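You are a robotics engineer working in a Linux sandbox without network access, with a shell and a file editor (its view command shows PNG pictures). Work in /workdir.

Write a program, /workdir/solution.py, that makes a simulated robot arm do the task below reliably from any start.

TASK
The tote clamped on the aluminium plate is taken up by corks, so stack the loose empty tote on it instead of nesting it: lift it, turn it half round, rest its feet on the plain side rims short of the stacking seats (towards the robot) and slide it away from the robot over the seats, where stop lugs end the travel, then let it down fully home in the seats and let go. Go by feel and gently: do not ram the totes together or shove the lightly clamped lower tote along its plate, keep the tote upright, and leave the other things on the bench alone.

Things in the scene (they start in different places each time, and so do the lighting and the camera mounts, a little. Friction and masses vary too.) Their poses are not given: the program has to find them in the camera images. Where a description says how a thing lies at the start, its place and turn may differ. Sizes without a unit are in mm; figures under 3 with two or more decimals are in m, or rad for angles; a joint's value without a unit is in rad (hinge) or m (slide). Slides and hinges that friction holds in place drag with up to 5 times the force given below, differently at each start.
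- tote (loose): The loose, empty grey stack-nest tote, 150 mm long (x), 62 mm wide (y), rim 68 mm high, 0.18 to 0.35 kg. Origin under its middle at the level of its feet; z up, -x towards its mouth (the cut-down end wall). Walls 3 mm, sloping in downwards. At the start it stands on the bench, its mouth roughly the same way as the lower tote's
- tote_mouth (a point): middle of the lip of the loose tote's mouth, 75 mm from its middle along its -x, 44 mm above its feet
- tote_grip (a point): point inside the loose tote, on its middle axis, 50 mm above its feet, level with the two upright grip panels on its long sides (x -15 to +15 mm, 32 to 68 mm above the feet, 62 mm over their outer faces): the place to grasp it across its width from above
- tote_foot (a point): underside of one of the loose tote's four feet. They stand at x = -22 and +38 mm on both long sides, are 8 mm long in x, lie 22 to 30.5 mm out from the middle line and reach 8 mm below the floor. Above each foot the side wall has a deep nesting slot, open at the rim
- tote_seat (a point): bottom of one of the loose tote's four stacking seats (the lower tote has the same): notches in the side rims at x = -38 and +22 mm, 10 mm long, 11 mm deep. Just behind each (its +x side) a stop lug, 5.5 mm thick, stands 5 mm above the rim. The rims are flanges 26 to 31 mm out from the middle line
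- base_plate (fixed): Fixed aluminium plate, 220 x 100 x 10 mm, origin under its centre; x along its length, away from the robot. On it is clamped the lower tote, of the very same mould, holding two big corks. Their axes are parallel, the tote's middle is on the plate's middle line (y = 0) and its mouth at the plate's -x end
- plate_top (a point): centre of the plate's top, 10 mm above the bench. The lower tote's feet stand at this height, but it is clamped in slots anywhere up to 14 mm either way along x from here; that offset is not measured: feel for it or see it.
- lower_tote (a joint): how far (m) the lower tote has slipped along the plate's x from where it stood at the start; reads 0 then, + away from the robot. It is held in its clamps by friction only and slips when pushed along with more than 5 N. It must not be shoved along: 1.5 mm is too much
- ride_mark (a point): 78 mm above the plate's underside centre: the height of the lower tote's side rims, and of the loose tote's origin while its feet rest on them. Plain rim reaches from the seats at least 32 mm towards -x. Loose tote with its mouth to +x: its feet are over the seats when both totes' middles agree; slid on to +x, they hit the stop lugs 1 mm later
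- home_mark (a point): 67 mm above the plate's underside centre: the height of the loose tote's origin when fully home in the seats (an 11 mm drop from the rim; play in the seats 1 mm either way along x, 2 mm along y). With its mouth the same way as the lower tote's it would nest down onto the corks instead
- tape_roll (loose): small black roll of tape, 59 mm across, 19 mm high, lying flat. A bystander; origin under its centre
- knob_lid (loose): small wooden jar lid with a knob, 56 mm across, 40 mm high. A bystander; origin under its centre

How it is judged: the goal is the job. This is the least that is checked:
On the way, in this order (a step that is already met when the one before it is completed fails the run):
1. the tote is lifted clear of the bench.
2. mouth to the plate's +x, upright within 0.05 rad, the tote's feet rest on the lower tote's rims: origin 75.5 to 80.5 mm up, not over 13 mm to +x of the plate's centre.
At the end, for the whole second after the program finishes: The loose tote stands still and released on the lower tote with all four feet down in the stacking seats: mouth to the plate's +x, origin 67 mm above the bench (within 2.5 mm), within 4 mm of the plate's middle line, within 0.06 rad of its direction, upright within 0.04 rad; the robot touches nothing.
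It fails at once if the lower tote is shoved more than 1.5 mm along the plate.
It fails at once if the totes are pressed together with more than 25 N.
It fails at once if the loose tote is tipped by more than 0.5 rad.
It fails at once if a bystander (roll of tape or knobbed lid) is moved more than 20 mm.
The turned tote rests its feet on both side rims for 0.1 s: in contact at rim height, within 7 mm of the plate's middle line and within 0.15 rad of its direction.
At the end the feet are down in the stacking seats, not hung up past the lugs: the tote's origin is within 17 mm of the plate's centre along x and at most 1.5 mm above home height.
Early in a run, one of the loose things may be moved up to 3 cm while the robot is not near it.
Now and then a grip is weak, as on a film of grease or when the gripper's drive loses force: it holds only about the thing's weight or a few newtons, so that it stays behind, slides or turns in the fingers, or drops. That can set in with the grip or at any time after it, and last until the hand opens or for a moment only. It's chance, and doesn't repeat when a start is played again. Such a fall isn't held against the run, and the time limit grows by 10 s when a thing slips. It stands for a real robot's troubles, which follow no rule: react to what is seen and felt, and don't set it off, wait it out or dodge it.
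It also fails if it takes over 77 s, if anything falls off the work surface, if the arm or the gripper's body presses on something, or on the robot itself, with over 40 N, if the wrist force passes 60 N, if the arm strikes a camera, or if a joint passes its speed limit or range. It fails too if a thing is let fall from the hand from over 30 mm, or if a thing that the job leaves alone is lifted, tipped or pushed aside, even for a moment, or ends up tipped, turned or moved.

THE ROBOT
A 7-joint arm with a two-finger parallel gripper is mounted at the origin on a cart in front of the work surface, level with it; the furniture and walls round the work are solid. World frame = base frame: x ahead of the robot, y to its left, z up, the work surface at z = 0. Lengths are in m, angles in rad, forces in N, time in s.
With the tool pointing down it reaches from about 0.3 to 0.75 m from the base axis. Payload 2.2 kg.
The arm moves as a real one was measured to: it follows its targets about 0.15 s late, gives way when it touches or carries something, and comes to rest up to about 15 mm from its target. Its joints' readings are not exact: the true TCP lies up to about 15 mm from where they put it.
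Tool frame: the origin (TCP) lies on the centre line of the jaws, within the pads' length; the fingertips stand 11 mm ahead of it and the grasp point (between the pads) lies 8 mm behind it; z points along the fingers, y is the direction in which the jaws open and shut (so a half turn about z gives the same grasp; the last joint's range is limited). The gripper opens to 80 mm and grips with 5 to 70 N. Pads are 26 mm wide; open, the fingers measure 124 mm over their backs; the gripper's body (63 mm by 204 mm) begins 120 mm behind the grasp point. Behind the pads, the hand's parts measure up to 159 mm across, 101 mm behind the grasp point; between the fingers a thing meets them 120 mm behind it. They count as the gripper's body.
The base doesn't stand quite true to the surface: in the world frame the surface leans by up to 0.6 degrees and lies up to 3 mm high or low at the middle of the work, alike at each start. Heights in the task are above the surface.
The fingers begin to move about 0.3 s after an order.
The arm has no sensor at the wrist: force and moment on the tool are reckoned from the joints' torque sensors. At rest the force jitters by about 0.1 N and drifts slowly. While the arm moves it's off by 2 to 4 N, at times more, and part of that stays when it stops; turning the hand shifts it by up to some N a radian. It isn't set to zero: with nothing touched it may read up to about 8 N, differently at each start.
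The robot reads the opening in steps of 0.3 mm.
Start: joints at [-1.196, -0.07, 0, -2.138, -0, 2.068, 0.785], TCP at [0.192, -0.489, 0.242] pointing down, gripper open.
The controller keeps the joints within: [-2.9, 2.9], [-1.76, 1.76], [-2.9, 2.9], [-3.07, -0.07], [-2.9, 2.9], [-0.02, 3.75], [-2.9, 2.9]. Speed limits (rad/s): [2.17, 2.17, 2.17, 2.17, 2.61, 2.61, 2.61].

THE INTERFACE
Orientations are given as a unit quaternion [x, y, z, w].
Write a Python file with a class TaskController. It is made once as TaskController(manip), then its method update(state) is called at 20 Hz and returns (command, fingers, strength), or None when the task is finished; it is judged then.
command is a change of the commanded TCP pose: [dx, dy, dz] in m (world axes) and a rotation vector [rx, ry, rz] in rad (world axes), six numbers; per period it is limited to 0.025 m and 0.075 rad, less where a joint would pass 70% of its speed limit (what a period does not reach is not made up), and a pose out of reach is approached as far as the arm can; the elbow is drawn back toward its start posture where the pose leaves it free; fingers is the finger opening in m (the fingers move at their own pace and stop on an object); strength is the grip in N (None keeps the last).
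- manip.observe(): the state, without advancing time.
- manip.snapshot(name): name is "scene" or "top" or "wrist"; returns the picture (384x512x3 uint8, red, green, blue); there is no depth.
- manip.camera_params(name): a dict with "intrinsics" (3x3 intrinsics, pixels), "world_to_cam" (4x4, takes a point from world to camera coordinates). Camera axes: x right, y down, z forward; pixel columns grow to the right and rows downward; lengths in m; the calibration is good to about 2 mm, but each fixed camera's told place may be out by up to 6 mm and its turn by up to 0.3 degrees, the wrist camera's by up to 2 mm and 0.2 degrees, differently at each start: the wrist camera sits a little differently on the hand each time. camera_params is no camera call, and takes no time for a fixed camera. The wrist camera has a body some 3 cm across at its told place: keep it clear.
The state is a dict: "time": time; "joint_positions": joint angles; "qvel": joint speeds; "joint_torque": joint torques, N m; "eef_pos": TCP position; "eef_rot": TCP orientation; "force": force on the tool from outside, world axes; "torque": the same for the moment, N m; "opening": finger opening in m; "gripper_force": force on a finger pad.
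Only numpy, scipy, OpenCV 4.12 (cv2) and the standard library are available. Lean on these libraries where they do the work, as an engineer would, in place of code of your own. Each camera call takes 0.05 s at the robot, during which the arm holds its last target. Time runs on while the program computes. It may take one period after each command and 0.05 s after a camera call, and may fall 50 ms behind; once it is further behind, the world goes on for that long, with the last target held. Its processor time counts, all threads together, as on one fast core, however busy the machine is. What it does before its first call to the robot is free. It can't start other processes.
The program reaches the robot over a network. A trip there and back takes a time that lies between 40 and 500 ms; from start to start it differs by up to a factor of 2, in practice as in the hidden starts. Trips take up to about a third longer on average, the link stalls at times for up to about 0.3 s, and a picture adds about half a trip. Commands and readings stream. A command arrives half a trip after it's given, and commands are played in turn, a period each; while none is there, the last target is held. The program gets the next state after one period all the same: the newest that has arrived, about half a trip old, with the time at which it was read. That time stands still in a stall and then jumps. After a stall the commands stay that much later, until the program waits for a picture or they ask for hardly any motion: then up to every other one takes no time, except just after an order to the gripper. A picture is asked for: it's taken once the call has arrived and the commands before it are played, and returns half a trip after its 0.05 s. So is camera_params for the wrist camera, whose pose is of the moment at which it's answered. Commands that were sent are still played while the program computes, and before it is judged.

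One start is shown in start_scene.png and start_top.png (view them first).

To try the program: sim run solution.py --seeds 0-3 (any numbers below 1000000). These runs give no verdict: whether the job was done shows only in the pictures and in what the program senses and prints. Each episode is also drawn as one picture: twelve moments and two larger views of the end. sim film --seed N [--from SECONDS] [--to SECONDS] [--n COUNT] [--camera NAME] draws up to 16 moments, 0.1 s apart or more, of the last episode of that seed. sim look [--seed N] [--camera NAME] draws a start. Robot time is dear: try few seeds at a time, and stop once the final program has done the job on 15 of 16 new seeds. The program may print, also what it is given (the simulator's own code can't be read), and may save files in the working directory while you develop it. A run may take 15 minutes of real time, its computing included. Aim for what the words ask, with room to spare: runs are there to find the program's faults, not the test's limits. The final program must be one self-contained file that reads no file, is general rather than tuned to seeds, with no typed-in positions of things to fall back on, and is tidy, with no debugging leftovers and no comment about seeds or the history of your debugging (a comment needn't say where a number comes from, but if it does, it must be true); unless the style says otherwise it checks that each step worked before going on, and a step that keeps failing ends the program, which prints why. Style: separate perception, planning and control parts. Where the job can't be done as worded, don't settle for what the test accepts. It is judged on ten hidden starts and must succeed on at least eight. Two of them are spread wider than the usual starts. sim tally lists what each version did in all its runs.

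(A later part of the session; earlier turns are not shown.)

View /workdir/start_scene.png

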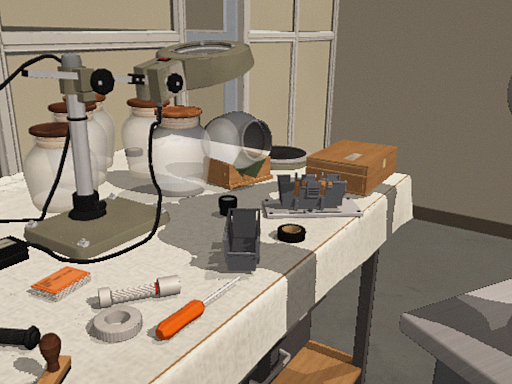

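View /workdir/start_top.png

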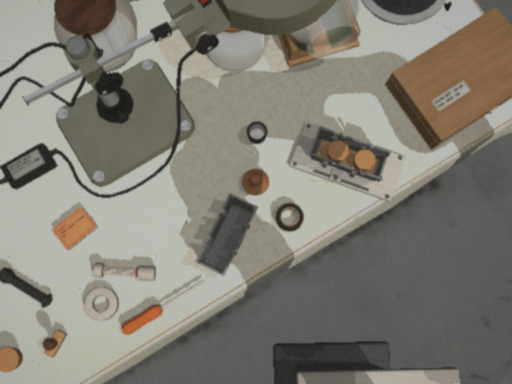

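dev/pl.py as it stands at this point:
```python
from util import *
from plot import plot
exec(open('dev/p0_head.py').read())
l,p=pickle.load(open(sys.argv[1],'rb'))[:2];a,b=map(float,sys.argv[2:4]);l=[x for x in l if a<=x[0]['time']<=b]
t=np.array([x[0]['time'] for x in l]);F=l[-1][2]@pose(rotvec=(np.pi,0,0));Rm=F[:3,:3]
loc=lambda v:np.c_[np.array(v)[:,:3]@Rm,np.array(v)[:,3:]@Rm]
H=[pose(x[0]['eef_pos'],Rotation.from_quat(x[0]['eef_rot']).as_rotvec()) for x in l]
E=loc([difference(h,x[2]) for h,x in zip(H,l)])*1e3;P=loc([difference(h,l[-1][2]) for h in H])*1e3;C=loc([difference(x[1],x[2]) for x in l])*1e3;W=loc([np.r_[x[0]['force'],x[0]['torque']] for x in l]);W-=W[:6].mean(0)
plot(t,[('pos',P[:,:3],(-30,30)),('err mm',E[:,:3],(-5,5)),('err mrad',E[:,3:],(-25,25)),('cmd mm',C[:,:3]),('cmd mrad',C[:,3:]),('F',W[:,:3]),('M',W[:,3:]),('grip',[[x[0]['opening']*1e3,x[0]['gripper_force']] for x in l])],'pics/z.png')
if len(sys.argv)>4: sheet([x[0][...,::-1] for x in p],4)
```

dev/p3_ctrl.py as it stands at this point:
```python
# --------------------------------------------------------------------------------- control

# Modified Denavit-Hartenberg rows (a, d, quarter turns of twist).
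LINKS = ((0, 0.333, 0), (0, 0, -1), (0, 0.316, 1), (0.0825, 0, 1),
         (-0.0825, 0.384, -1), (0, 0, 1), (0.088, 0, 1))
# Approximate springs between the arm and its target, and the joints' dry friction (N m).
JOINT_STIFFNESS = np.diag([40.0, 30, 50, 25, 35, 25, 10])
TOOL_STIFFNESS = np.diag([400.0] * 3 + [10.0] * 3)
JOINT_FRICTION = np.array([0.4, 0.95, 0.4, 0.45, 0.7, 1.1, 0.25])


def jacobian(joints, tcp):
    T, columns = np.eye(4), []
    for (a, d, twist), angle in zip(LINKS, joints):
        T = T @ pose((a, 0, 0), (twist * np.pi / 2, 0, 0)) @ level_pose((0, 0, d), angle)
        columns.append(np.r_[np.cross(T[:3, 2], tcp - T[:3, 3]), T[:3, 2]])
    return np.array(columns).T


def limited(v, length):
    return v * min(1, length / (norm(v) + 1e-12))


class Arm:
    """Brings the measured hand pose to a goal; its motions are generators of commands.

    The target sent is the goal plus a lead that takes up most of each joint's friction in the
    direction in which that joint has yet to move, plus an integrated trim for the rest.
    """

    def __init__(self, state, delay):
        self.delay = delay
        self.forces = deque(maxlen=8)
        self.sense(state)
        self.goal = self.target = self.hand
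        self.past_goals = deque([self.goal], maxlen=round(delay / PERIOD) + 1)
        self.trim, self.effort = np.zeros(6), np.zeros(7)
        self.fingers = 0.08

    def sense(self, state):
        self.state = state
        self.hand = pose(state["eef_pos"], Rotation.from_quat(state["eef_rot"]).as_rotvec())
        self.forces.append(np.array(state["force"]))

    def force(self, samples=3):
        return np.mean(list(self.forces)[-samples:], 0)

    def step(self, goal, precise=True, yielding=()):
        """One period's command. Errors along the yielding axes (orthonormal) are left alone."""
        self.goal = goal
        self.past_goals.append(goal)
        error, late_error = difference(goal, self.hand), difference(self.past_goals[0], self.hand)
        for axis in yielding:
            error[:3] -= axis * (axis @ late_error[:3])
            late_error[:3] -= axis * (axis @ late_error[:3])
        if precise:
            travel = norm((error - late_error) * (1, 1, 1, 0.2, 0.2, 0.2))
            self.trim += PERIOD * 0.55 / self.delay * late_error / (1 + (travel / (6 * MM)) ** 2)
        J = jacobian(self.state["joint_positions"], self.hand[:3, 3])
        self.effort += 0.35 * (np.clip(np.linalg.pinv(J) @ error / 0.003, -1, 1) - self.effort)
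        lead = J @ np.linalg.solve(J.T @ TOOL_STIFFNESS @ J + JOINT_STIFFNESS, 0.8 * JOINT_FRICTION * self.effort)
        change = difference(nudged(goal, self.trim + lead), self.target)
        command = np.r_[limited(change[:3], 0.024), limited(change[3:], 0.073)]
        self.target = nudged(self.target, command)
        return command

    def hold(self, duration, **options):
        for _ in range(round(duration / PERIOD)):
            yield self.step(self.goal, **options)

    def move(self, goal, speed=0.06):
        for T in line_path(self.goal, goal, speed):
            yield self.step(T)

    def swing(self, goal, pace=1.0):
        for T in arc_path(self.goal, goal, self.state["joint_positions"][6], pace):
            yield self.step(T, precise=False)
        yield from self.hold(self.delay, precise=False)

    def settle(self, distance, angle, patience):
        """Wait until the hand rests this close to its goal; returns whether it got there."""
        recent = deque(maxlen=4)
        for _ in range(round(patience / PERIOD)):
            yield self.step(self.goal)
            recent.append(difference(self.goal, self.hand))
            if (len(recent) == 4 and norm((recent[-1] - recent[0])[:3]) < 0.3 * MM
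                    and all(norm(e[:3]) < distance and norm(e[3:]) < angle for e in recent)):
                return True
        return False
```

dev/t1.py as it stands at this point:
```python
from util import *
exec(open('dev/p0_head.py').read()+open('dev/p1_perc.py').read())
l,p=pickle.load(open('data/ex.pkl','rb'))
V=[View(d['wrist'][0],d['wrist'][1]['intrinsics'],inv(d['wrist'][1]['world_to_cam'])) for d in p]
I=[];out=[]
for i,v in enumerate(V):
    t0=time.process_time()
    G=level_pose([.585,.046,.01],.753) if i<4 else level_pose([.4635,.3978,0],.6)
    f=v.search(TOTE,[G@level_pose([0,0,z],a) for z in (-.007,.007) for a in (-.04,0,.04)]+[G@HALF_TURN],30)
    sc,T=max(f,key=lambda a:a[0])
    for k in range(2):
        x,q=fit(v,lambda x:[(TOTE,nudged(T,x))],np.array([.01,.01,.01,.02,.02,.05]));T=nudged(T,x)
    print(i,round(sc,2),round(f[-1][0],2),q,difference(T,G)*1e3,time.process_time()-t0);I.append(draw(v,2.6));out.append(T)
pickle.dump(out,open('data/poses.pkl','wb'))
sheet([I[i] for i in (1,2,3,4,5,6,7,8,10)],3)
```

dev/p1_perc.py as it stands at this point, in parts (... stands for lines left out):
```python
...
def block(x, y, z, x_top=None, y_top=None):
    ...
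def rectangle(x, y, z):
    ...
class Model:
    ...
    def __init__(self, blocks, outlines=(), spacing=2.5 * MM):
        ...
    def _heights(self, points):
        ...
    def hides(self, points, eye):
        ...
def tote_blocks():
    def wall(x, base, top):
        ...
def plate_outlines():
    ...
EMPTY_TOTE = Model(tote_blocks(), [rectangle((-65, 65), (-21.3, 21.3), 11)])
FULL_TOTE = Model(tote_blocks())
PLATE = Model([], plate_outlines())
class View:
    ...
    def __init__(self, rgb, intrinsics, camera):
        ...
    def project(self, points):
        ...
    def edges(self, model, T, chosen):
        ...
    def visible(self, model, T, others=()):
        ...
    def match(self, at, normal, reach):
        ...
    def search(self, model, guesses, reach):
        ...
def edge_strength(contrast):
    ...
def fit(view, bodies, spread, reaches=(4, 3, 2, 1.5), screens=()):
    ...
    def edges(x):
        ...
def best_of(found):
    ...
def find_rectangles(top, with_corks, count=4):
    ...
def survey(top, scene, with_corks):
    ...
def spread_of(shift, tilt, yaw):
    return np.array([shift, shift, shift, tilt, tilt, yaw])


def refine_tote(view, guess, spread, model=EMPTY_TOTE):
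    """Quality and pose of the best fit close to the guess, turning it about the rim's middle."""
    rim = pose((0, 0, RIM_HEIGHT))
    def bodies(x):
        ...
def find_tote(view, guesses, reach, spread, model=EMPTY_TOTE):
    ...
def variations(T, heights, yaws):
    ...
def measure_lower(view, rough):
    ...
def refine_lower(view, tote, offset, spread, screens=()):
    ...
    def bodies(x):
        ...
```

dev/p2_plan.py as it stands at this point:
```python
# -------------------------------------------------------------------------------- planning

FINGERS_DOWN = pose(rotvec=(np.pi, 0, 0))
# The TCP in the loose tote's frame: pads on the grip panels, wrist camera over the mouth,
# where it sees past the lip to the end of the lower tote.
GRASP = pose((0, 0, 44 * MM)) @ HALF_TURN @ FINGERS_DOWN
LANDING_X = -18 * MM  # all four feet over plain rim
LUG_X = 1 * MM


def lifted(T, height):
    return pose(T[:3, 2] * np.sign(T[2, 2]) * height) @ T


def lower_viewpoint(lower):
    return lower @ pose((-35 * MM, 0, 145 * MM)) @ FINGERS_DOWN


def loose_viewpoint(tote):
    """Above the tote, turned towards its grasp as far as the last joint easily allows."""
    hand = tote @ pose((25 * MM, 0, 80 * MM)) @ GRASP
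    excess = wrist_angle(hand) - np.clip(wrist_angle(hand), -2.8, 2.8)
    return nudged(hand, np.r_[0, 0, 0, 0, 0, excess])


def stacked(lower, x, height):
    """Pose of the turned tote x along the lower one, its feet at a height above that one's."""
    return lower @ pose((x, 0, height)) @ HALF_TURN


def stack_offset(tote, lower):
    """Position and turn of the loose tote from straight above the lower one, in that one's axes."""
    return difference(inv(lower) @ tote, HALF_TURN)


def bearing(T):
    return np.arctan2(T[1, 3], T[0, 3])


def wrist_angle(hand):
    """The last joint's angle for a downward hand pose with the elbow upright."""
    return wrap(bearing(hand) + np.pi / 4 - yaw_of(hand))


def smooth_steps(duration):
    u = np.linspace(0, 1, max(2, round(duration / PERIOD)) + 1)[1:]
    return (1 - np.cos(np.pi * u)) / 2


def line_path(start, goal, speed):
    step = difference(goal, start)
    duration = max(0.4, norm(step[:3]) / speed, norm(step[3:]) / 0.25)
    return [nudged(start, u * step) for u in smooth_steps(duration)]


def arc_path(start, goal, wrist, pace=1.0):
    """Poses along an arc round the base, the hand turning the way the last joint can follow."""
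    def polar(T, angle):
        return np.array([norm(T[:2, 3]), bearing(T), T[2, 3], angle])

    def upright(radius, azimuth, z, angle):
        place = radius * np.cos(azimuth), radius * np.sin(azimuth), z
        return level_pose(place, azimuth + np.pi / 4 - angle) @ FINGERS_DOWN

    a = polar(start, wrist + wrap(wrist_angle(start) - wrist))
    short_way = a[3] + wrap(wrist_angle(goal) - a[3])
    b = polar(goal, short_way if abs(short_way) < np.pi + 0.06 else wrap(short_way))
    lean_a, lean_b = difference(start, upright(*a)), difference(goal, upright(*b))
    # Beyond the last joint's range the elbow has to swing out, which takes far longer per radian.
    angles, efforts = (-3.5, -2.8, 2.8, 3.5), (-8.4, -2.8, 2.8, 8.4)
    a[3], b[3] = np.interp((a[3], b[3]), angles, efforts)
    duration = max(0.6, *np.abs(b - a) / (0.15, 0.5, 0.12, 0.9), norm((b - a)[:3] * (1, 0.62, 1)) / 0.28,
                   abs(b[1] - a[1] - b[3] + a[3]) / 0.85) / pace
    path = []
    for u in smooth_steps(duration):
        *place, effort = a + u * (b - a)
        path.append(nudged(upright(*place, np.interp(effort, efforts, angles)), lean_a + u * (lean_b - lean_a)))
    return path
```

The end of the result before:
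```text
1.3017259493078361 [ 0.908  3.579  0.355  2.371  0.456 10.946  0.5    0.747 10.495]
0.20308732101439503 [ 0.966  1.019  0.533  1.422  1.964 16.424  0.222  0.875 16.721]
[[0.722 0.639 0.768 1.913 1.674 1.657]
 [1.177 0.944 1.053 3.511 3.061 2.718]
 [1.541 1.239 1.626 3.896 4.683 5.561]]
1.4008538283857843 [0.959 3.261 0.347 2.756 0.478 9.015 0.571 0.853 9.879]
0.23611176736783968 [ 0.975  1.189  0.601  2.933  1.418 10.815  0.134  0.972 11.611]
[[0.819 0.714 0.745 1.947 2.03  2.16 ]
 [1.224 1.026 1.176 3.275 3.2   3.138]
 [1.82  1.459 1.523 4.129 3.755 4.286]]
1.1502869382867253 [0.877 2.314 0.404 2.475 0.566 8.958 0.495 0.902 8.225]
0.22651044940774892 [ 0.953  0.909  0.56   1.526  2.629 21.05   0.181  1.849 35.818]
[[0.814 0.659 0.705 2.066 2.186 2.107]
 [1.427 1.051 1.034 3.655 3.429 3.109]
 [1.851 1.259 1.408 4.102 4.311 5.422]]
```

```bash
cd /workdir; cat > dev/p3_ctrl.py <<'E'
# --------------------------------------------------------------------------------- control

# Modified Denavit-Hartenberg rows (a, d, quarter turns of twist).
LINKS = ((0, 0.333, 0), (0, 0, -1), (0, 0.316, 1), (0.0825, 0, 1),
         (-0.0825, 0.384, -1), (0, 0, 1), (0.088, 0, 1))
# Approximate springs between the arm and its target, and the joint friction to take up (N m).
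JOINT_STIFFNESS = np.diag([40.0, 30, 50, 25, 35, 25, 10])
TOOL_STIFFNESS = np.diag([240.0] * 3 + [8.0] * 3)
JOINT_FRICTION = np.array([0, 0.75, 0, 0.42, 0.67, 0.9, 0.26])
WITHOUT_ELBOW_SWING = np.array([1, 1, 0, 1, 1, 1, 1])
LEVER = np.array([1, 1, 1, 0.1, 0.1, 0.1])  # makes turns comparable with shifts
OPEN, SHUT = 80 * MM, 40 * MM
GRIP_FORCE = 40.0


def jacobian(joints, tcp):
    T, frames = np.eye(4), []
    for (a, d, twist), angle in zip(LINKS, joints):
        T = T @ pose((a, 0, 0), (twist * np.pi / 2, 0, 0)) @ level_pose((0, 0, d), angle)
        frames.append(T)
    axes, origins = np.array(frames)[:, :3, 2], np.array(frames)[:, :3, 3]
    return np.c_[np.cross(axes, tcp - origins), axes].T


def limited(v, length):
    return v * min(1, length / (norm(v) + 1e-12))


class Arm:
    """Brings the measured hand pose to a goal; its motions are generators of commands.

    The target sent is the goal plus a lead that takes up most of each joint's friction in the
    direction in which that joint has yet to move, plus an integrated trim for the rest.
    """

    def __init__(self, state, delay):
        self.delay = delay
        self.forces = deque(maxlen=8)
        self.sense(state)
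        self.goal = self.target = self.hand
        self.past_goals = deque([self.goal], maxlen=round(delay / PERIOD) + 1)
        self.trim, self.effort = np.zeros(6), np.zeros(7)
        self.fingers = OPEN
        self.press = 0.0  # extra downward force on whatever is touched
        self.yielding = ()  # orthonormal world directions in which a contact sets the position

    def sense(self, state):
        self.state = state
        self.hand = pose(state["eef_pos"], Rotation.from_quat(state["eef_rot"]).as_rotvec())
        self.forces.append(np.array(state["force"]))

    def force(self, samples=3):
        return np.mean(list(self.forces)[-samples:], 0)

    def rebase(self, goal):
        """Change the goal without that counting as travel."""
        self.goal = goal
        self.past_goals.extend([goal] * self.past_goals.maxlen)

    def error(self, goal):
        error = difference(goal, self.hand)
        for axis in self.yielding:
            error[:3] -= axis * (axis @ error[:3])
        return error

    def step(self, goal, trimming=True):
        """One period's command."""
        velocity = difference(goal, self.goal) / PERIOD
        self.goal = goal
        self.past_goals.append(goal)
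        J = jacobian(self.state["joint_positions"], self.hand[:3, 3])
        to_joints = np.linalg.pinv(J * WITHOUT_ELBOW_SWING, rcond=0.02)

        # Readings answer an older goal, and how much older varies: only errors across the path count.
        error, travel = self.error(self.past_goals[0]), difference(goal, self.past_goals[0])
        distance = norm(travel * LEVER)
        error -= travel * (error @ (travel * LEVER ** 2)) / (distance ** 2 + MM ** 2)
        if trimming:
            gain = 0.5 / self.delay / (1 + (distance / (12 * MM)) ** 2)
            self.trim += PERIOD * gain * error

        wanted = to_joints @ (error / 0.0015 + velocity / 0.002)
        self.effort += 0.8 * (np.clip(wanted, -1, 1) - self.effort)
        torque = JOINT_FRICTION * self.effort - self.press * J[2]
        lead = J @ np.linalg.solve(J.T @ TOOL_STIFFNESS @ J + JOINT_STIFFNESS, torque)
        change = difference(nudged(goal, self.trim + lead), self.target)
        command = np.r_[limited(change[:3], 0.0245), limited(change[3:], 0.074)]
        self.target = nudged(self.target, command)
        return command

    def hold(self, duration):
        for _ in range(round(duration / PERIOD)):
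            yield self.step(self.goal, trimming=False)

    def go_free(self):
        """Stop pressing and yielding, from wherever the contact has left the hand."""
        if self.yielding:
            self.rebase(nudged(self.hand, self.error(self.goal)))
        self.press, self.yielding = 0.0, ()

    def move(self, goal, speed):
        self.go_free()
        for T in line_path(self.goal, goal, speed):
            yield self.step(T)

    def swing(self, goal):
        self.go_free()
        for T in arc_path(self.goal, goal, self.state["joint_positions"][6]):
            yield self.step(T, trimming=False)
        yield from self.hold(self.delay)

    def settle(self, distance=np.inf, angle=np.inf, patience=1.0):
        """Wait until the hand rests this close to its goal; returns whether it got there."""
        errors, times = deque(maxlen=4), deque(maxlen=4)
        for _ in range(round((patience + self.delay) / PERIOD)):
            yield self.step(self.goal)
            errors.append(self.error(self.goal))
            times.append(self.state["time"])
            if (times[-1] - times[0] > 0.1 and norm((errors[-1] - errors[0]) * LEVER) < 0.6 * MM
                    and norm(difference(self.goal, self.past_goals[0])) < MM
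                    and norm(errors[-1][:3]) < distance and norm(errors[-1][3:]) < angle):
                return True
        return False

    def work_fingers(self, opening):
        """Open or shut the fingers; returns whether they ended open, or firmly on the tote."""
        self.fingers = opening
        steady = 0
        for _ in range(round((1.2 + self.delay) / PERIOD)):
            yield self.step(self.goal, trimming=False)
            there = self.state["opening"] > OPEN - 3 * MM if opening == OPEN else self.grips_firmly()
            steady = steady + 1 if there else 0
            if steady == 3:
                return True
        return False

    def grips_firmly(self):
        return abs(self.state["opening"] - TOTE_WIDTH) < 4 * MM and self.state["gripper_force"] > GRIP_FORCE / 2

    def grips_nothing(self):
        return self.state["opening"] < TOTE_WIDTH - 12 * MM


E
cat > dev/p4_job.py <<'E'
# ------------------------------------------------------------------------------------- job

TRIES = 4
TOUCH_FORCE = 1.5
RIDE_FORCE = 3.5  # on the rims: about the tote's own weight
JAM_FORCE = 8.0
SHOVE_FORCE = 4.0  # along the plate: short of what makes the clamps slip
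GOOD_FIT = 0.5


class Failed(Exception):
    """The job cannot go on."""


class Dropped(Exception):
    """The tote has left the fingers."""


class Job:
    """The steps of the task, as generators of arm commands. Poses are as the joints' readings see them."""

    def __init__(self, manip):
        self.manip = manip
        began = manip.observe()["time"]
        wrist = manip.camera_params("wrist")
        self.first_views = self.fixed_views()
        state = manip.observe()
        trip = np.clip((state["time"] - began - 0.1) / 4, 0.04, 0.6)  # those calls take four trips
        self.arm = Arm(state, delay=trip + 0.35)
        self.wrist_intrinsics = wrist["intrinsics"]
        self.wrist_mount = inv(wrist["world_to_cam"] @ self.arm.hand)
        self.lower = self.lower_offset = None
        self.fixed_to_arm = np.zeros(6)  # nudges a pose from the fixed cameras into the arm's frame
        self.in_hand = None  # the loose tote in the hand's frame, while it is held
        self.slipped = False
        self.free_force = None  # the force reading with the tote hanging free above the rims

    def run(self):
        lower, tote = (survey(*self.first_views, with_corks) for with_corks in (True, False))
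        if lower is None or tote is None:
            raise Failed("the fixed cameras do not show both totes")
        yield from self.locate_lower(lower)
        tote = yield from self.locate_loose(nudged(tote, self.fixed_to_arm))
        for _ in range(TRIES):
            if tote is None:
                tote = yield from self.search_bench()
            try:
                yield from self.pick_up(tote)
                yield from self.carry()
                yield from self.stack()
                tote = yield from self.let_go()
            except Dropped:
                print("The tote left the fingers; looking for it again.")
                tote = yield from self.look_below()
                continue
            if tote is not None and is_home(stack_offset(tote, self.lower)):
                print("The tote stands home in the seats.")
                return
        raise Failed("the tote was lost or left out of the seats on every try")

    # Seeing and feeling

    def fixed_views(self):
        cameras = {name: self.manip.camera_params(name) for name in ("top", "scene")}
        return [View(self.manip.snapshot(name), camera["intrinsics"], inv(camera["world_to_cam"]))
                for name, camera in cameras.items()]

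    def wrist_view(self):
        picture = self.manip.snapshot("wrist")
        self.arm.sense(self.manip.observe())
        return View(picture, self.wrist_intrinsics, self.arm.hand @ self.wrist_mount)

    def held_tote(self):
        return self.arm.hand @ self.in_hand

    def offset(self):
        return stack_offset(self.held_tote(), self.lower)

    def hand_for(self, x, height):
        return stacked(self.lower, x, height) @ inv(self.in_hand)

    def contact_force(self):
        """Force of the lower tote on the held one, in the lower one's axes."""
        return (self.arm.force() - self.free_force) @ self.lower[:3, :3]

    def inspect(self, with_lower=True):
        """Measure how the tote sits in the hand and, past its lip, where the lower tote is."""
        view, expected = self.wrist_view(), self.held_tote()
        quality, tote = find_held(view, expected, self.arm.hand)
        if self.arm.grips_nothing():
            raise Dropped
        if quality < 0.7 * GOOD_FIT:
            raise Failed("the tote cannot be made out between the fingers")
        if has_moved(tote, expected) or not self.arm.grips_firmly():
            print("The grip is slipping.")
            self.slipped = True
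        self.in_hand = inv(self.arm.hand) @ tote
        if with_lower:
            spread = np.r_[spread_of(1.5 * MM, 0.001, 0.005), 0.1 * MM]
            quality, lower, _ = refine_lower(view, self.lower, self.lower_offset, spread, [(EMPTY_TOTE, tote)])
            if quality > 0.7 * GOOD_FIT:
                self.lower = lower

    # Finding the totes

    def locate_lower(self, rough):
        lower = rough
        for _ in range(TRIES):
            yield from self.arm.swing(lower_viewpoint(lower))
            yield from self.arm.settle()
            quality, self.lower, self.lower_offset = measure_lower(self.wrist_view(), rough)
            if quality > GOOD_FIT:
                self.fixed_to_arm[:5] = difference(self.lower, rough)[:5]
                return
            lower = lower @ pose((-10 * MM, 0, 10 * MM))
        raise Failed("the wrist camera cannot make out the lower tote")

    def locate_loose(self, rough):
        """Pose of the loose tote seen from above its rough place, or None."""
        yield from self.arm.swing(loose_viewpoint(rough))
        yield from self.arm.settle(patience=0)
        quality, tote = find_standing(self.wrist_view(), rough)
        return tote if quality > GOOD_FIT else None

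    def search_bench(self):
        yield from self.arm.move(at_height(self.arm.goal, TRAVEL_HEIGHT), 0.12)
        for _ in range(2):
            yield from self.arm.swing(out_of_sight(self.arm.goal, self.lower))
            rough = survey(*self.fixed_views(), with_corks=False)
            if rough is not None:
                tote = yield from self.locate_loose(nudged(rough, self.fixed_to_arm))
                if tote is not None:
                    return tote
        raise Failed("no upright loose tote is to be seen on the bench")

    def look_below(self):
        """Pose of the dropped tote if it stands right under the hand, or None."""
        last, self.in_hand = self.held_tote(), None
        self.arm.go_free()
        yield from self.arm.work_fingers(OPEN)
        yield from self.arm.settle()
        view = self.wrist_view()
        quality, tote = best_of([find_standing(view, T) for T in landing_places(last, self.lower)])
        return tote if quality > GOOD_FIT else None

    # Picking up

    def pick_up(self, tote):
        """Grasp the tote and lift it to carrying height, setting it down again if it slips."""
        arm = self.arm
        yield from arm.swing(lifted(tote @ GRASP, APPROACH))
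        yield from arm.settle(6 * MM, 0.05, 4)
        quality, tote = find_standing(self.wrist_view(), tote, ends=(0,))
        if quality < 0.8 * GOOD_FIT:
            raise Failed("the loose tote is not under the hand")
        above = lifted(tote @ GRASP, APPROACH)
        if norm(arm.error(above) * LEVER) > 6 * MM:
            yield from arm.move(above, 0.04)
            if not (yield from arm.settle(4 * MM, 0.04, 4)):
                raise Failed("the hand cannot reach its place over the tote")
        yield from arm.move(tote @ GRASP, 0.05)
        for _ in range(TRIES):
            yield from self.grip(tote)
            yield from arm.move(at_height(arm.goal, self.hand_for(0, CARRY_HEIGHT)[2, 3]), 0.08)
            yield from arm.hold(0.2)
            self.inspect(with_lower=False)
            if not self.slipped:
                return
            yield from self.set_down(tote)
            tote = yield from self.loosen()
        raise Failed("the tote slips every time it is lifted")

    def grip(self, tote):
        """Shut the fingers on the standing tote and measure how it sits in them."""
        arm = self.arm
        if not (yield from arm.settle(3 * MM, 0.02, 1.5)) and norm(arm.error(arm.goal)[:3]) > 8 * MM:
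            raise Failed("the fingers do not get down beside the grip panels")
        for _ in range(TRIES):
            if (yield from arm.work_fingers(SHUT)):
                _, tote = find_tote(self.wrist_view(), [tote, arm.hand @ inv(GRASP)], 10, CLOSE_SPREAD)
                self.in_hand, self.slipped = inv(arm.hand) @ tote, False
                return
            print("The grip is not firm; gripping again.")
            yield from arm.work_fingers(OPEN)
        raise Failed("the fingers get no firm grip on the tote")

    def set_down(self, place):
        """Put the held tote back where it stood."""
        arm = self.arm
        yield from arm.move(lifted(place, 20 * MM) @ inv(self.in_hand), 0.08)
        yield from arm.hold(0.2)
        self.inspect(with_lower=False)
        yield from arm.move(lifted(place, -MM) @ inv(self.in_hand), 0.02)
        yield from arm.settle()

    def loosen(self):
        """Let the supported tote stand by itself and centre the open fingers on it; returns its pose."""
        tote = yield from self.release()
        quality, tote = find_held(self.wrist_view(), tote, self.arm.hand)
        if quality < 0.8 * GOOD_FIT:
            raise Dropped
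        yield from self.arm.move(tote @ GRASP, 0.03)
        return tote

    def carry(self):
        yield from self.arm.swing(self.hand_for(LANDING_X - 8 * MM, CARRY_HEIGHT))
        yield from self.arm.settle()
        self.inspect()

    # Stacking

    def stack(self):
        for _ in range(TRIES):
            if not is_riding(self.offset()):
                yield from self.align()
                yield from self.land()
                yield from self.check_and_regrip()
            if is_riding(self.offset()):
                yield from self.slide()
                yield from self.let_down()
                yield from self.check_and_regrip()
                if is_home(self.offset()):
                    return
            print("The tote is not where it should be on the lower one; trying again.")
        raise Failed("the feet do not go down into the seats")

    def check_and_regrip(self):
        self.inspect()
        if self.slipped and is_supported(self.offset()) and not is_home(self.offset()):
            tote = yield from self.loosen()
            yield from self.grip(tote)

    def align(self):
        """Hover just above the plain rims, square with them."""
        arm = self.arm
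        if self.offset()[2] < HOVER_HEIGHT - 2 * MM:
            arm.go_free()
            yield from arm.move(lifted(arm.goal, HOVER_HEIGHT + 3 * MM - self.offset()[2]), 0.02)
        for _ in range(TRIES):
            yield from arm.move(self.hand_for(LANDING_X, HOVER_HEIGHT), 0.03)
            yield from arm.settle(1.3 * MM, 0.008, 2)
            self.inspect()
            if is_aligned(self.offset()):
                return
        raise Failed("the tote cannot be held in line with the rims")

    def land(self):
        """Lower the tote until the rims are felt, and leave it bearing on them."""
        arm = self.arm
        self.free_force = arm.force(8)
        for height in np.arange(self.offset()[2], RIM_HEIGHT - 12 * MM, -6 * MM * PERIOD):
            yield arm.step(self.hand_for(LANDING_X, height))
            load, gap = self.contact_force()[2], self.offset()[2] - RIM_HEIGHT
            if load > (TOUCH_FORCE if gap < 1.5 * MM else JAM_FORCE) or gap < -3 * MM:
                break
        self.bear_down()
        yield from arm.hold(0.3)

    def bear_down(self):
        x, _, height = self.offset()[:3]
        self.arm.rebase(self.hand_for(x, height))
        self.arm.press, self.arm.yielding = RIDE_FORCE, (self.lower[:3, 2],)
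        return x, height

    def slide(self):
        """Push the tote along the rims until its feet sink into the seats or meet the lugs."""
        arm = self.arm
        x, height = self.bear_down()
        while x < LUG_X + 8 * MM:
            now, force = self.offset(), self.contact_force()
            sinking = now[2] < height - 1.5 * MM
            if sinking or now[0] > LUG_X + MM or -force[0] > SHOVE_FORCE:
                return
            arm.press = np.clip(arm.press + PERIOD * 0.6 * (RIDE_FORCE - force[2]), 1.5, 5)
            x += PERIOD * (7 * MM if x < -3 * MM else 3 * MM)
            yield arm.step(self.hand_for(x, height))

    def let_down(self):
        """Lower the feet to the bottom of the seats, leaving it to these to guide them along x."""
        arm = self.arm
        x, start = self.bear_down()
        arm.press, arm.yielding = TOUCH_FORCE, (self.lower[:3, 0], self.lower[:3, 2])
        for height in np.arange(start, SEAT_HEIGHT - 10 * MM, -8 * MM * PERIOD):
            yield arm.step(self.hand_for(x, height))
            force, gap = self.contact_force(), self.offset()[2] - SEAT_HEIGHT
            if force[2] > (TOUCH_FORCE if gap < MM else JAM_FORCE):
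                break
        self.bear_down()
        yield from arm.hold(0.2)

    def release(self):
        """Open the fingers; returns where the tote was left."""
        tote, self.in_hand = self.held_tote(), None
        self.arm.go_free()
        self.arm.rebase(self.arm.hand)
        if not (yield from self.arm.work_fingers(OPEN)):
            raise Failed("the fingers do not open")
        return tote

    def let_go(self):
        """Release the tote and rise clear of it; returns its pose as then seen, or None."""
        tote = yield from self.release()
        yield from self.arm.move(lifted(self.arm.goal, APPROACH + 10 * MM), 0.04)
        yield from self.arm.settle()
        quality, tote = find_tote(self.wrist_view(), [tote], 10, CLOSE_SPREAD)
        return tote if quality > 0.8 * GOOD_FIT else None


class TaskController:
    def __init__(self, manip):
        self.manip = manip
        self.job = self.steps = None

    def update(self, state):
        if self.job is None:
            self.job = Job(self.manip)
            self.steps = self.job.run()
        arm = self.job.arm
        arm.sense(state)
        try:
            if self.job.in_hand is not None and arm.grips_nothing():
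                command = self.steps.throw(Dropped())
            else:
                command = next(self.steps)
        except StopIteration:
            return None
        except Failed as reason:
            print(f"Stopped: {reason}.")
            return None
        return command, arm.fingers, GRIP_FORCE
E
cat >> dev/p1_perc.py <<'E'
def find_standing(view, rough, ends=(0, np.pi)):
    """Quality and pose of the loose tote within some 4 cm of its rough pose, either way round."""
    def attempt(yaws):
        guesses = variations(rough, (-3, 3), np.add.outer(ends, yaws).ravel())
        return find_tote(view, guesses, 55, spread_of(0.01, 0.008, 0.05))

    found = attempt((-0.04, 0, 0.04))
    if found[0] < SURE_FIT:
        found = best_of([found, attempt(np.linspace(-0.42, 0.42, 15))])
    return found


def has_moved(tote, expected):
    change = difference(tote, expected)
    return norm(change[:3]) > 2.5 * MM or norm(change[3:]) > 0.03


def find_held(view, expected, hand):
    """Quality and pose of the tote between the fingers, where it may have slid or turned."""
    quality, tote = refine_tote(view, expected, CLOSE_SPREAD)
    if quality > SURE_FIT and not has_moved(tote, expected):
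        return quality, tote
    guesses = [hand @ pose((0, 0, sag * MM), (0, turn, 0)) @ inv(GRASP)
               for sag in range(-7, 36, 7) for turn in np.linspace(-0.4, 0.4, 9)]
    _, slid = find_tote(view, guesses, 20, spread_of(0.01, 0.1, 0.05))
    return best_of([(quality, tote), refine_tote(view, slid, CLOSE_SPREAD)])


E
python3 - <<'E'
s=open('dev/p1_perc.py').read()
s=s.replace("tilt, tilt, yaw])\n","tilt, tilt, yaw])\n\n\nCLOSE_SPREAD = spread_of(0.005, 0.02, 0.02)\nGOOD_FIT, SURE_FIT = 0.5, 0.62  # shares of the visible edges found in the picture\n")
open('dev/p1_perc.py','w').write(s)
s=open('dev/p2_plan.py').read()
s=s.replace("44 * MM","45 * MM").replace("LUG_X = 1 * MM\n",'''LUG_X = 1 * MM
APPROACH = 52 * MM  # above the grasp: the fingertips clear the lugs
HOVER_HEIGHT = RIM_HEIGHT + 9 * MM  # the feet clear the lugs
CARRY_HEIGHT = RIM_HEIGHT + 42 * MM  # they do so even if the tote sags in the fingers
TRAVEL_HEIGHT = 0.19  # of the empty hand: it clears two stacked totes
''')
s=s.replace("def lower_viewpoint",'''def at_height(T, z):
    return pose((0, 0, z - T[2, 3])) @ T


def out_of_sight(hand, lower):
    """The hand swung round the base to beside the plate, out of the top camera's way."""
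    return at_height(level_pose((0, 0, 0), bearing(lower) - 0.3 - bearing(hand)) @ hand, TRAVEL_HEIGHT)


def lower_viewpoint''')
s=s.replace("def bearing(T)",'''def within(offset, x, height, shift, turn):
    """Whether a stack offset is that close (mm along, rad about each axis) to the given place."""
    return np.all(np.abs(offset - (x, 0, height, 0, 0, 0)) < np.r_[np.multiply(shift, MM), turn])


def is_aligned(offset):
    return within(offset, LANDING_X, HOVER_HEIGHT, (5, 1.8, 11), (0.02, 0.025, 0.015))


def is_riding(offset):
    return within(offset, LANDING_X, RIM_HEIGHT, (14, 2.8, 2.2), (0.035, 0.035, 0.03))


def is_supported(offset):
    """Whether the tote would stay standing on the rims if the fingers opened."""
    return within(offset, LANDING_X, RIM_HEIGHT, (14, 3, 4), (0.05, 0.15, 0.04))


def is_home(offset):
    return within(offset, 0, SEAT_HEIGHT, (3.5, 3.5, 2.2), (0.035, 0.035, 0.05))


def landing_places(tote, lower):
    """Where a tote that falls straight down may come to stand."""
    local = inv(lower) @ tote
    over_lower = abs(local[0, 3]) < 75 * MM and abs(local[1, 3]) < TOTE_WIDTH / 2
    heights = (RIM_HEIGHT, SEAT_HEIGHT) if over_lower else (-PLATE_HEIGHT,)
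    return [lower @ level_pose((*local[:2, 3], z), yaw_of(local)) for z in heights]


def bearing(T)''')
s=s.replace("wrist, pace=1.0","wrist").replace(" / 0.85) / pace"," / 0.92)").replace("0.12, 0.9)","0.12, 1.0)")
s=s.replace("    angles, efforts = (-3.5, -2.8, 2.8, 3.5), (-8.4, -2.8, 2.8, 8.4)\n","    angles = -3.5, -2.8, 2.8, 3.5\n    efforts = (-3.5, -2.8, 2.8, 8.4) if b[3] > a[3] else (-8.4, -2.8, 2.8, 3.5)\n")
open('dev/p2_plan.py','w').write(s)
E
sed -i '/^GOOD_FIT = 0.5$/d' dev/p4_job.py
cat > dev/wrap.py <<'E'

import pickle,os,inspect as _ins
np.set_printoptions(precision=1,suppress=True,linewidth=200)
_S=dict(log=[],pics=[],job=None,q=[])
def _say(j,n):
    s=f"{j.arm.state['time']:5.1f} {n:14s} q={_S['q']}";_S['q']=[]
    if j.in_hand is not None:
        s+=f" hand={difference(GRASP@j.in_hand,np.eye(4))*1e3}" if n in('grip','inspect') else ''
        if norm(j.offset()[:2])<.06: s+=f" off={j.offset()*1e3}"
        if j.free_force is not None: s+=f" F={j.contact_force()}"
    print(s)
def _wrapm(n):
    f=getattr(Job,n)
    def g(j,*a,**k):
        r=yield from f(j,*a,**k);_say(j,n)
        if n=='let_go' and r is not None: print('FINAL',stack_offset(r,j.lower)*1e3)
        if n=='locate_lower': print('   lower',j.fixed_to_arm*1e3,round(j.lower_offset*1e3,1),'delay',round(j.arm.delay,2),'id',_S['id'])
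        return r
    def h(j,*a,**k):
        L=j.lower;f(j,*a,**k);_S['q'].append(str(difference(j.lower,L)[[0,1,2,5]]*1e3));_say(j,n)
    setattr(Job,n,g if _ins.isgeneratorfunction(f) else h)
for _n in 'locate_lower locate_loose search_bench look_below grip set_down loosen inspect land slide let_down let_go'.split(): _wrapm(_n)
def _wrapf(n):
    f=globals()[n]
    def g(*a,**k): r=f(*a,**k);_S['q'].append(round(float(r[0]),2));return r
    globals()[n]=g
for _n in 'find_held find_standing refine_lower'.split(): _wrapf(_n)
_wv=Job.wrist_view
def _wv2(j):
    v=_wv(j);_S['pics'].append((v.rgb,v.K,v.camera,j.arm.hand,j.lower,j.lower_offset,j.in_hand));return v
Job.wrist_view=_wv2
_up=TaskController.update
def _up2(s,st):
    r=_up(s,st);a=s.job.arm;_S['id']=_S.get('id') or int(s.job.first_views[0].K[0,2]*1000)%100000
    _S['log'].append((st,a.target,a.goal,s.job.contact_force() if s.job.free_force is not None and s.job.in_hand is not None else None))
    if r is None:
        F=np.array([x[3] for x in _S['log'] if x[3] is not None] or [[0,0,0]]);print('Fmin',F.min(0),'Fmax',F.max(0),'q7max',round(max(abs(x[0]['joint_positions'][6]) for x in _S['log']),3))
        pickle.dump((_S['log'],_S['pics'],s.job.first_views[1].rgb,s.manip.snapshot('scene'),s.job.first_views[1].project(s.job.lower[None,:3,3]-s.job.fixed_to_arm[:3])),open('/workdir/data/r%d.pkl'%_S['id'],'wb'))
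    return r
TaskController.update=_up2
E
cat > dev/build.sh <<'E'
cd /workdir; cat dev/p0_head.py dev/p1_perc.py dev/p2_plan.py dev/p3_ctrl.py dev/p4_job.py | grep -v '#DBG' > solution.py; cat solution.py dev/wrap.py > dev/logged.py
E
sh dev/build.sh; sim run dev/logged.py --seeds 8; python3 dev/pl.py $(ls -t data/r*.pkl|head -1) 30 77 1
```

View /workdir/pics/z.png

```text
seed 8: ran (49.37 s, 0.82 s of it while the program computed)
  peaks (forces smoothed over 0.04 s; joint_speed as a share of its limit): {'wrist_N': 10.6, 'joint_speed': 0.44}
  printed:
      6.9 locate_lower   q=[0.83, 0.83]
       lower [ 14.4  -3.8   9.5  -6.4 -33.6   0. ] 10.9 delay 0.74 id 46567
     12.4 locate_loose   q=[0.81]
     22.6 grip           q=[0.8] hand=[ 1.7 -0.8  0.6  1.3 -1.4  5.1]
     25.2 inspect        q=[0.72, '[0. 0. 0. 0.]'] hand=[ 1.7 -0.8  0.6  1.7 -2.6  5.8]
     30.7 inspect        q=[0.72, 0.95, '[ 0.7 -1.  -0.5 -1.6]'] hand=[ 1.7 -0.9  0.8  2.3  2.3  5.4] off=[-27.3  -4.8 109.6 -11.4   0.3  -2.1]
     35.2 inspect        q=[0.71, 0.97, '[-1.7  0.6 -1.1  2.3]'] hand=[ 1.7 -0.9  0.7  3.1  0.7  5.2] off=[-20.3  -1.7  76.5   0.7   6.9  -4.5]
     37.2 land           q=[] off=[-19.7   1.6  68.3   0.1   1.1  -0.6] F=[-0.2  0.3  3.2]
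     38.0 inspect        q=[0.71, 0.97, '[ 0.8  0.1 -0.1 -0.7]'] hand=[ 1.5 -1.   0.9  1.3  4.   5.2] off=[-19.6   2.2  68.    1.8  -2.8   1.4] F=[-0.2  0.7  5.9]
     41.1 slide          q=[] off=[ 0.2  2.  65.4  4.9 -0.1  0.5] F=[0.4 0.3 0.6]
     42.2 let_down       q=[] off=[ 1.7  1.6 57.3  4.2  2.9 -1.3] F=[-0.4  1.3  4.6]
     42.9 inspect        q=[0.68, 0.49, '[-0.3  0.8 -0.3  0.2]'] hand=[ 1.5 -0.9  1.   3.5  5.4  4.6] off=[ 1.1  0.9 57.2  1.5  1.4 -2.1] F=[-0.6  1.5  7.3]
     47.1 let_go         q=[]
    FINAL [ 0.1  0.9 56.7  3.   0.4 -2.8]
    The tote stands home in the seats.
    Fmin [-2.3 -0.9 -0.4] Fmax [ 1.   1.7 11.2] q7max 2.878
seed 8 drawn, picture: /workdir/pics/film_19_8.png
1 run
```

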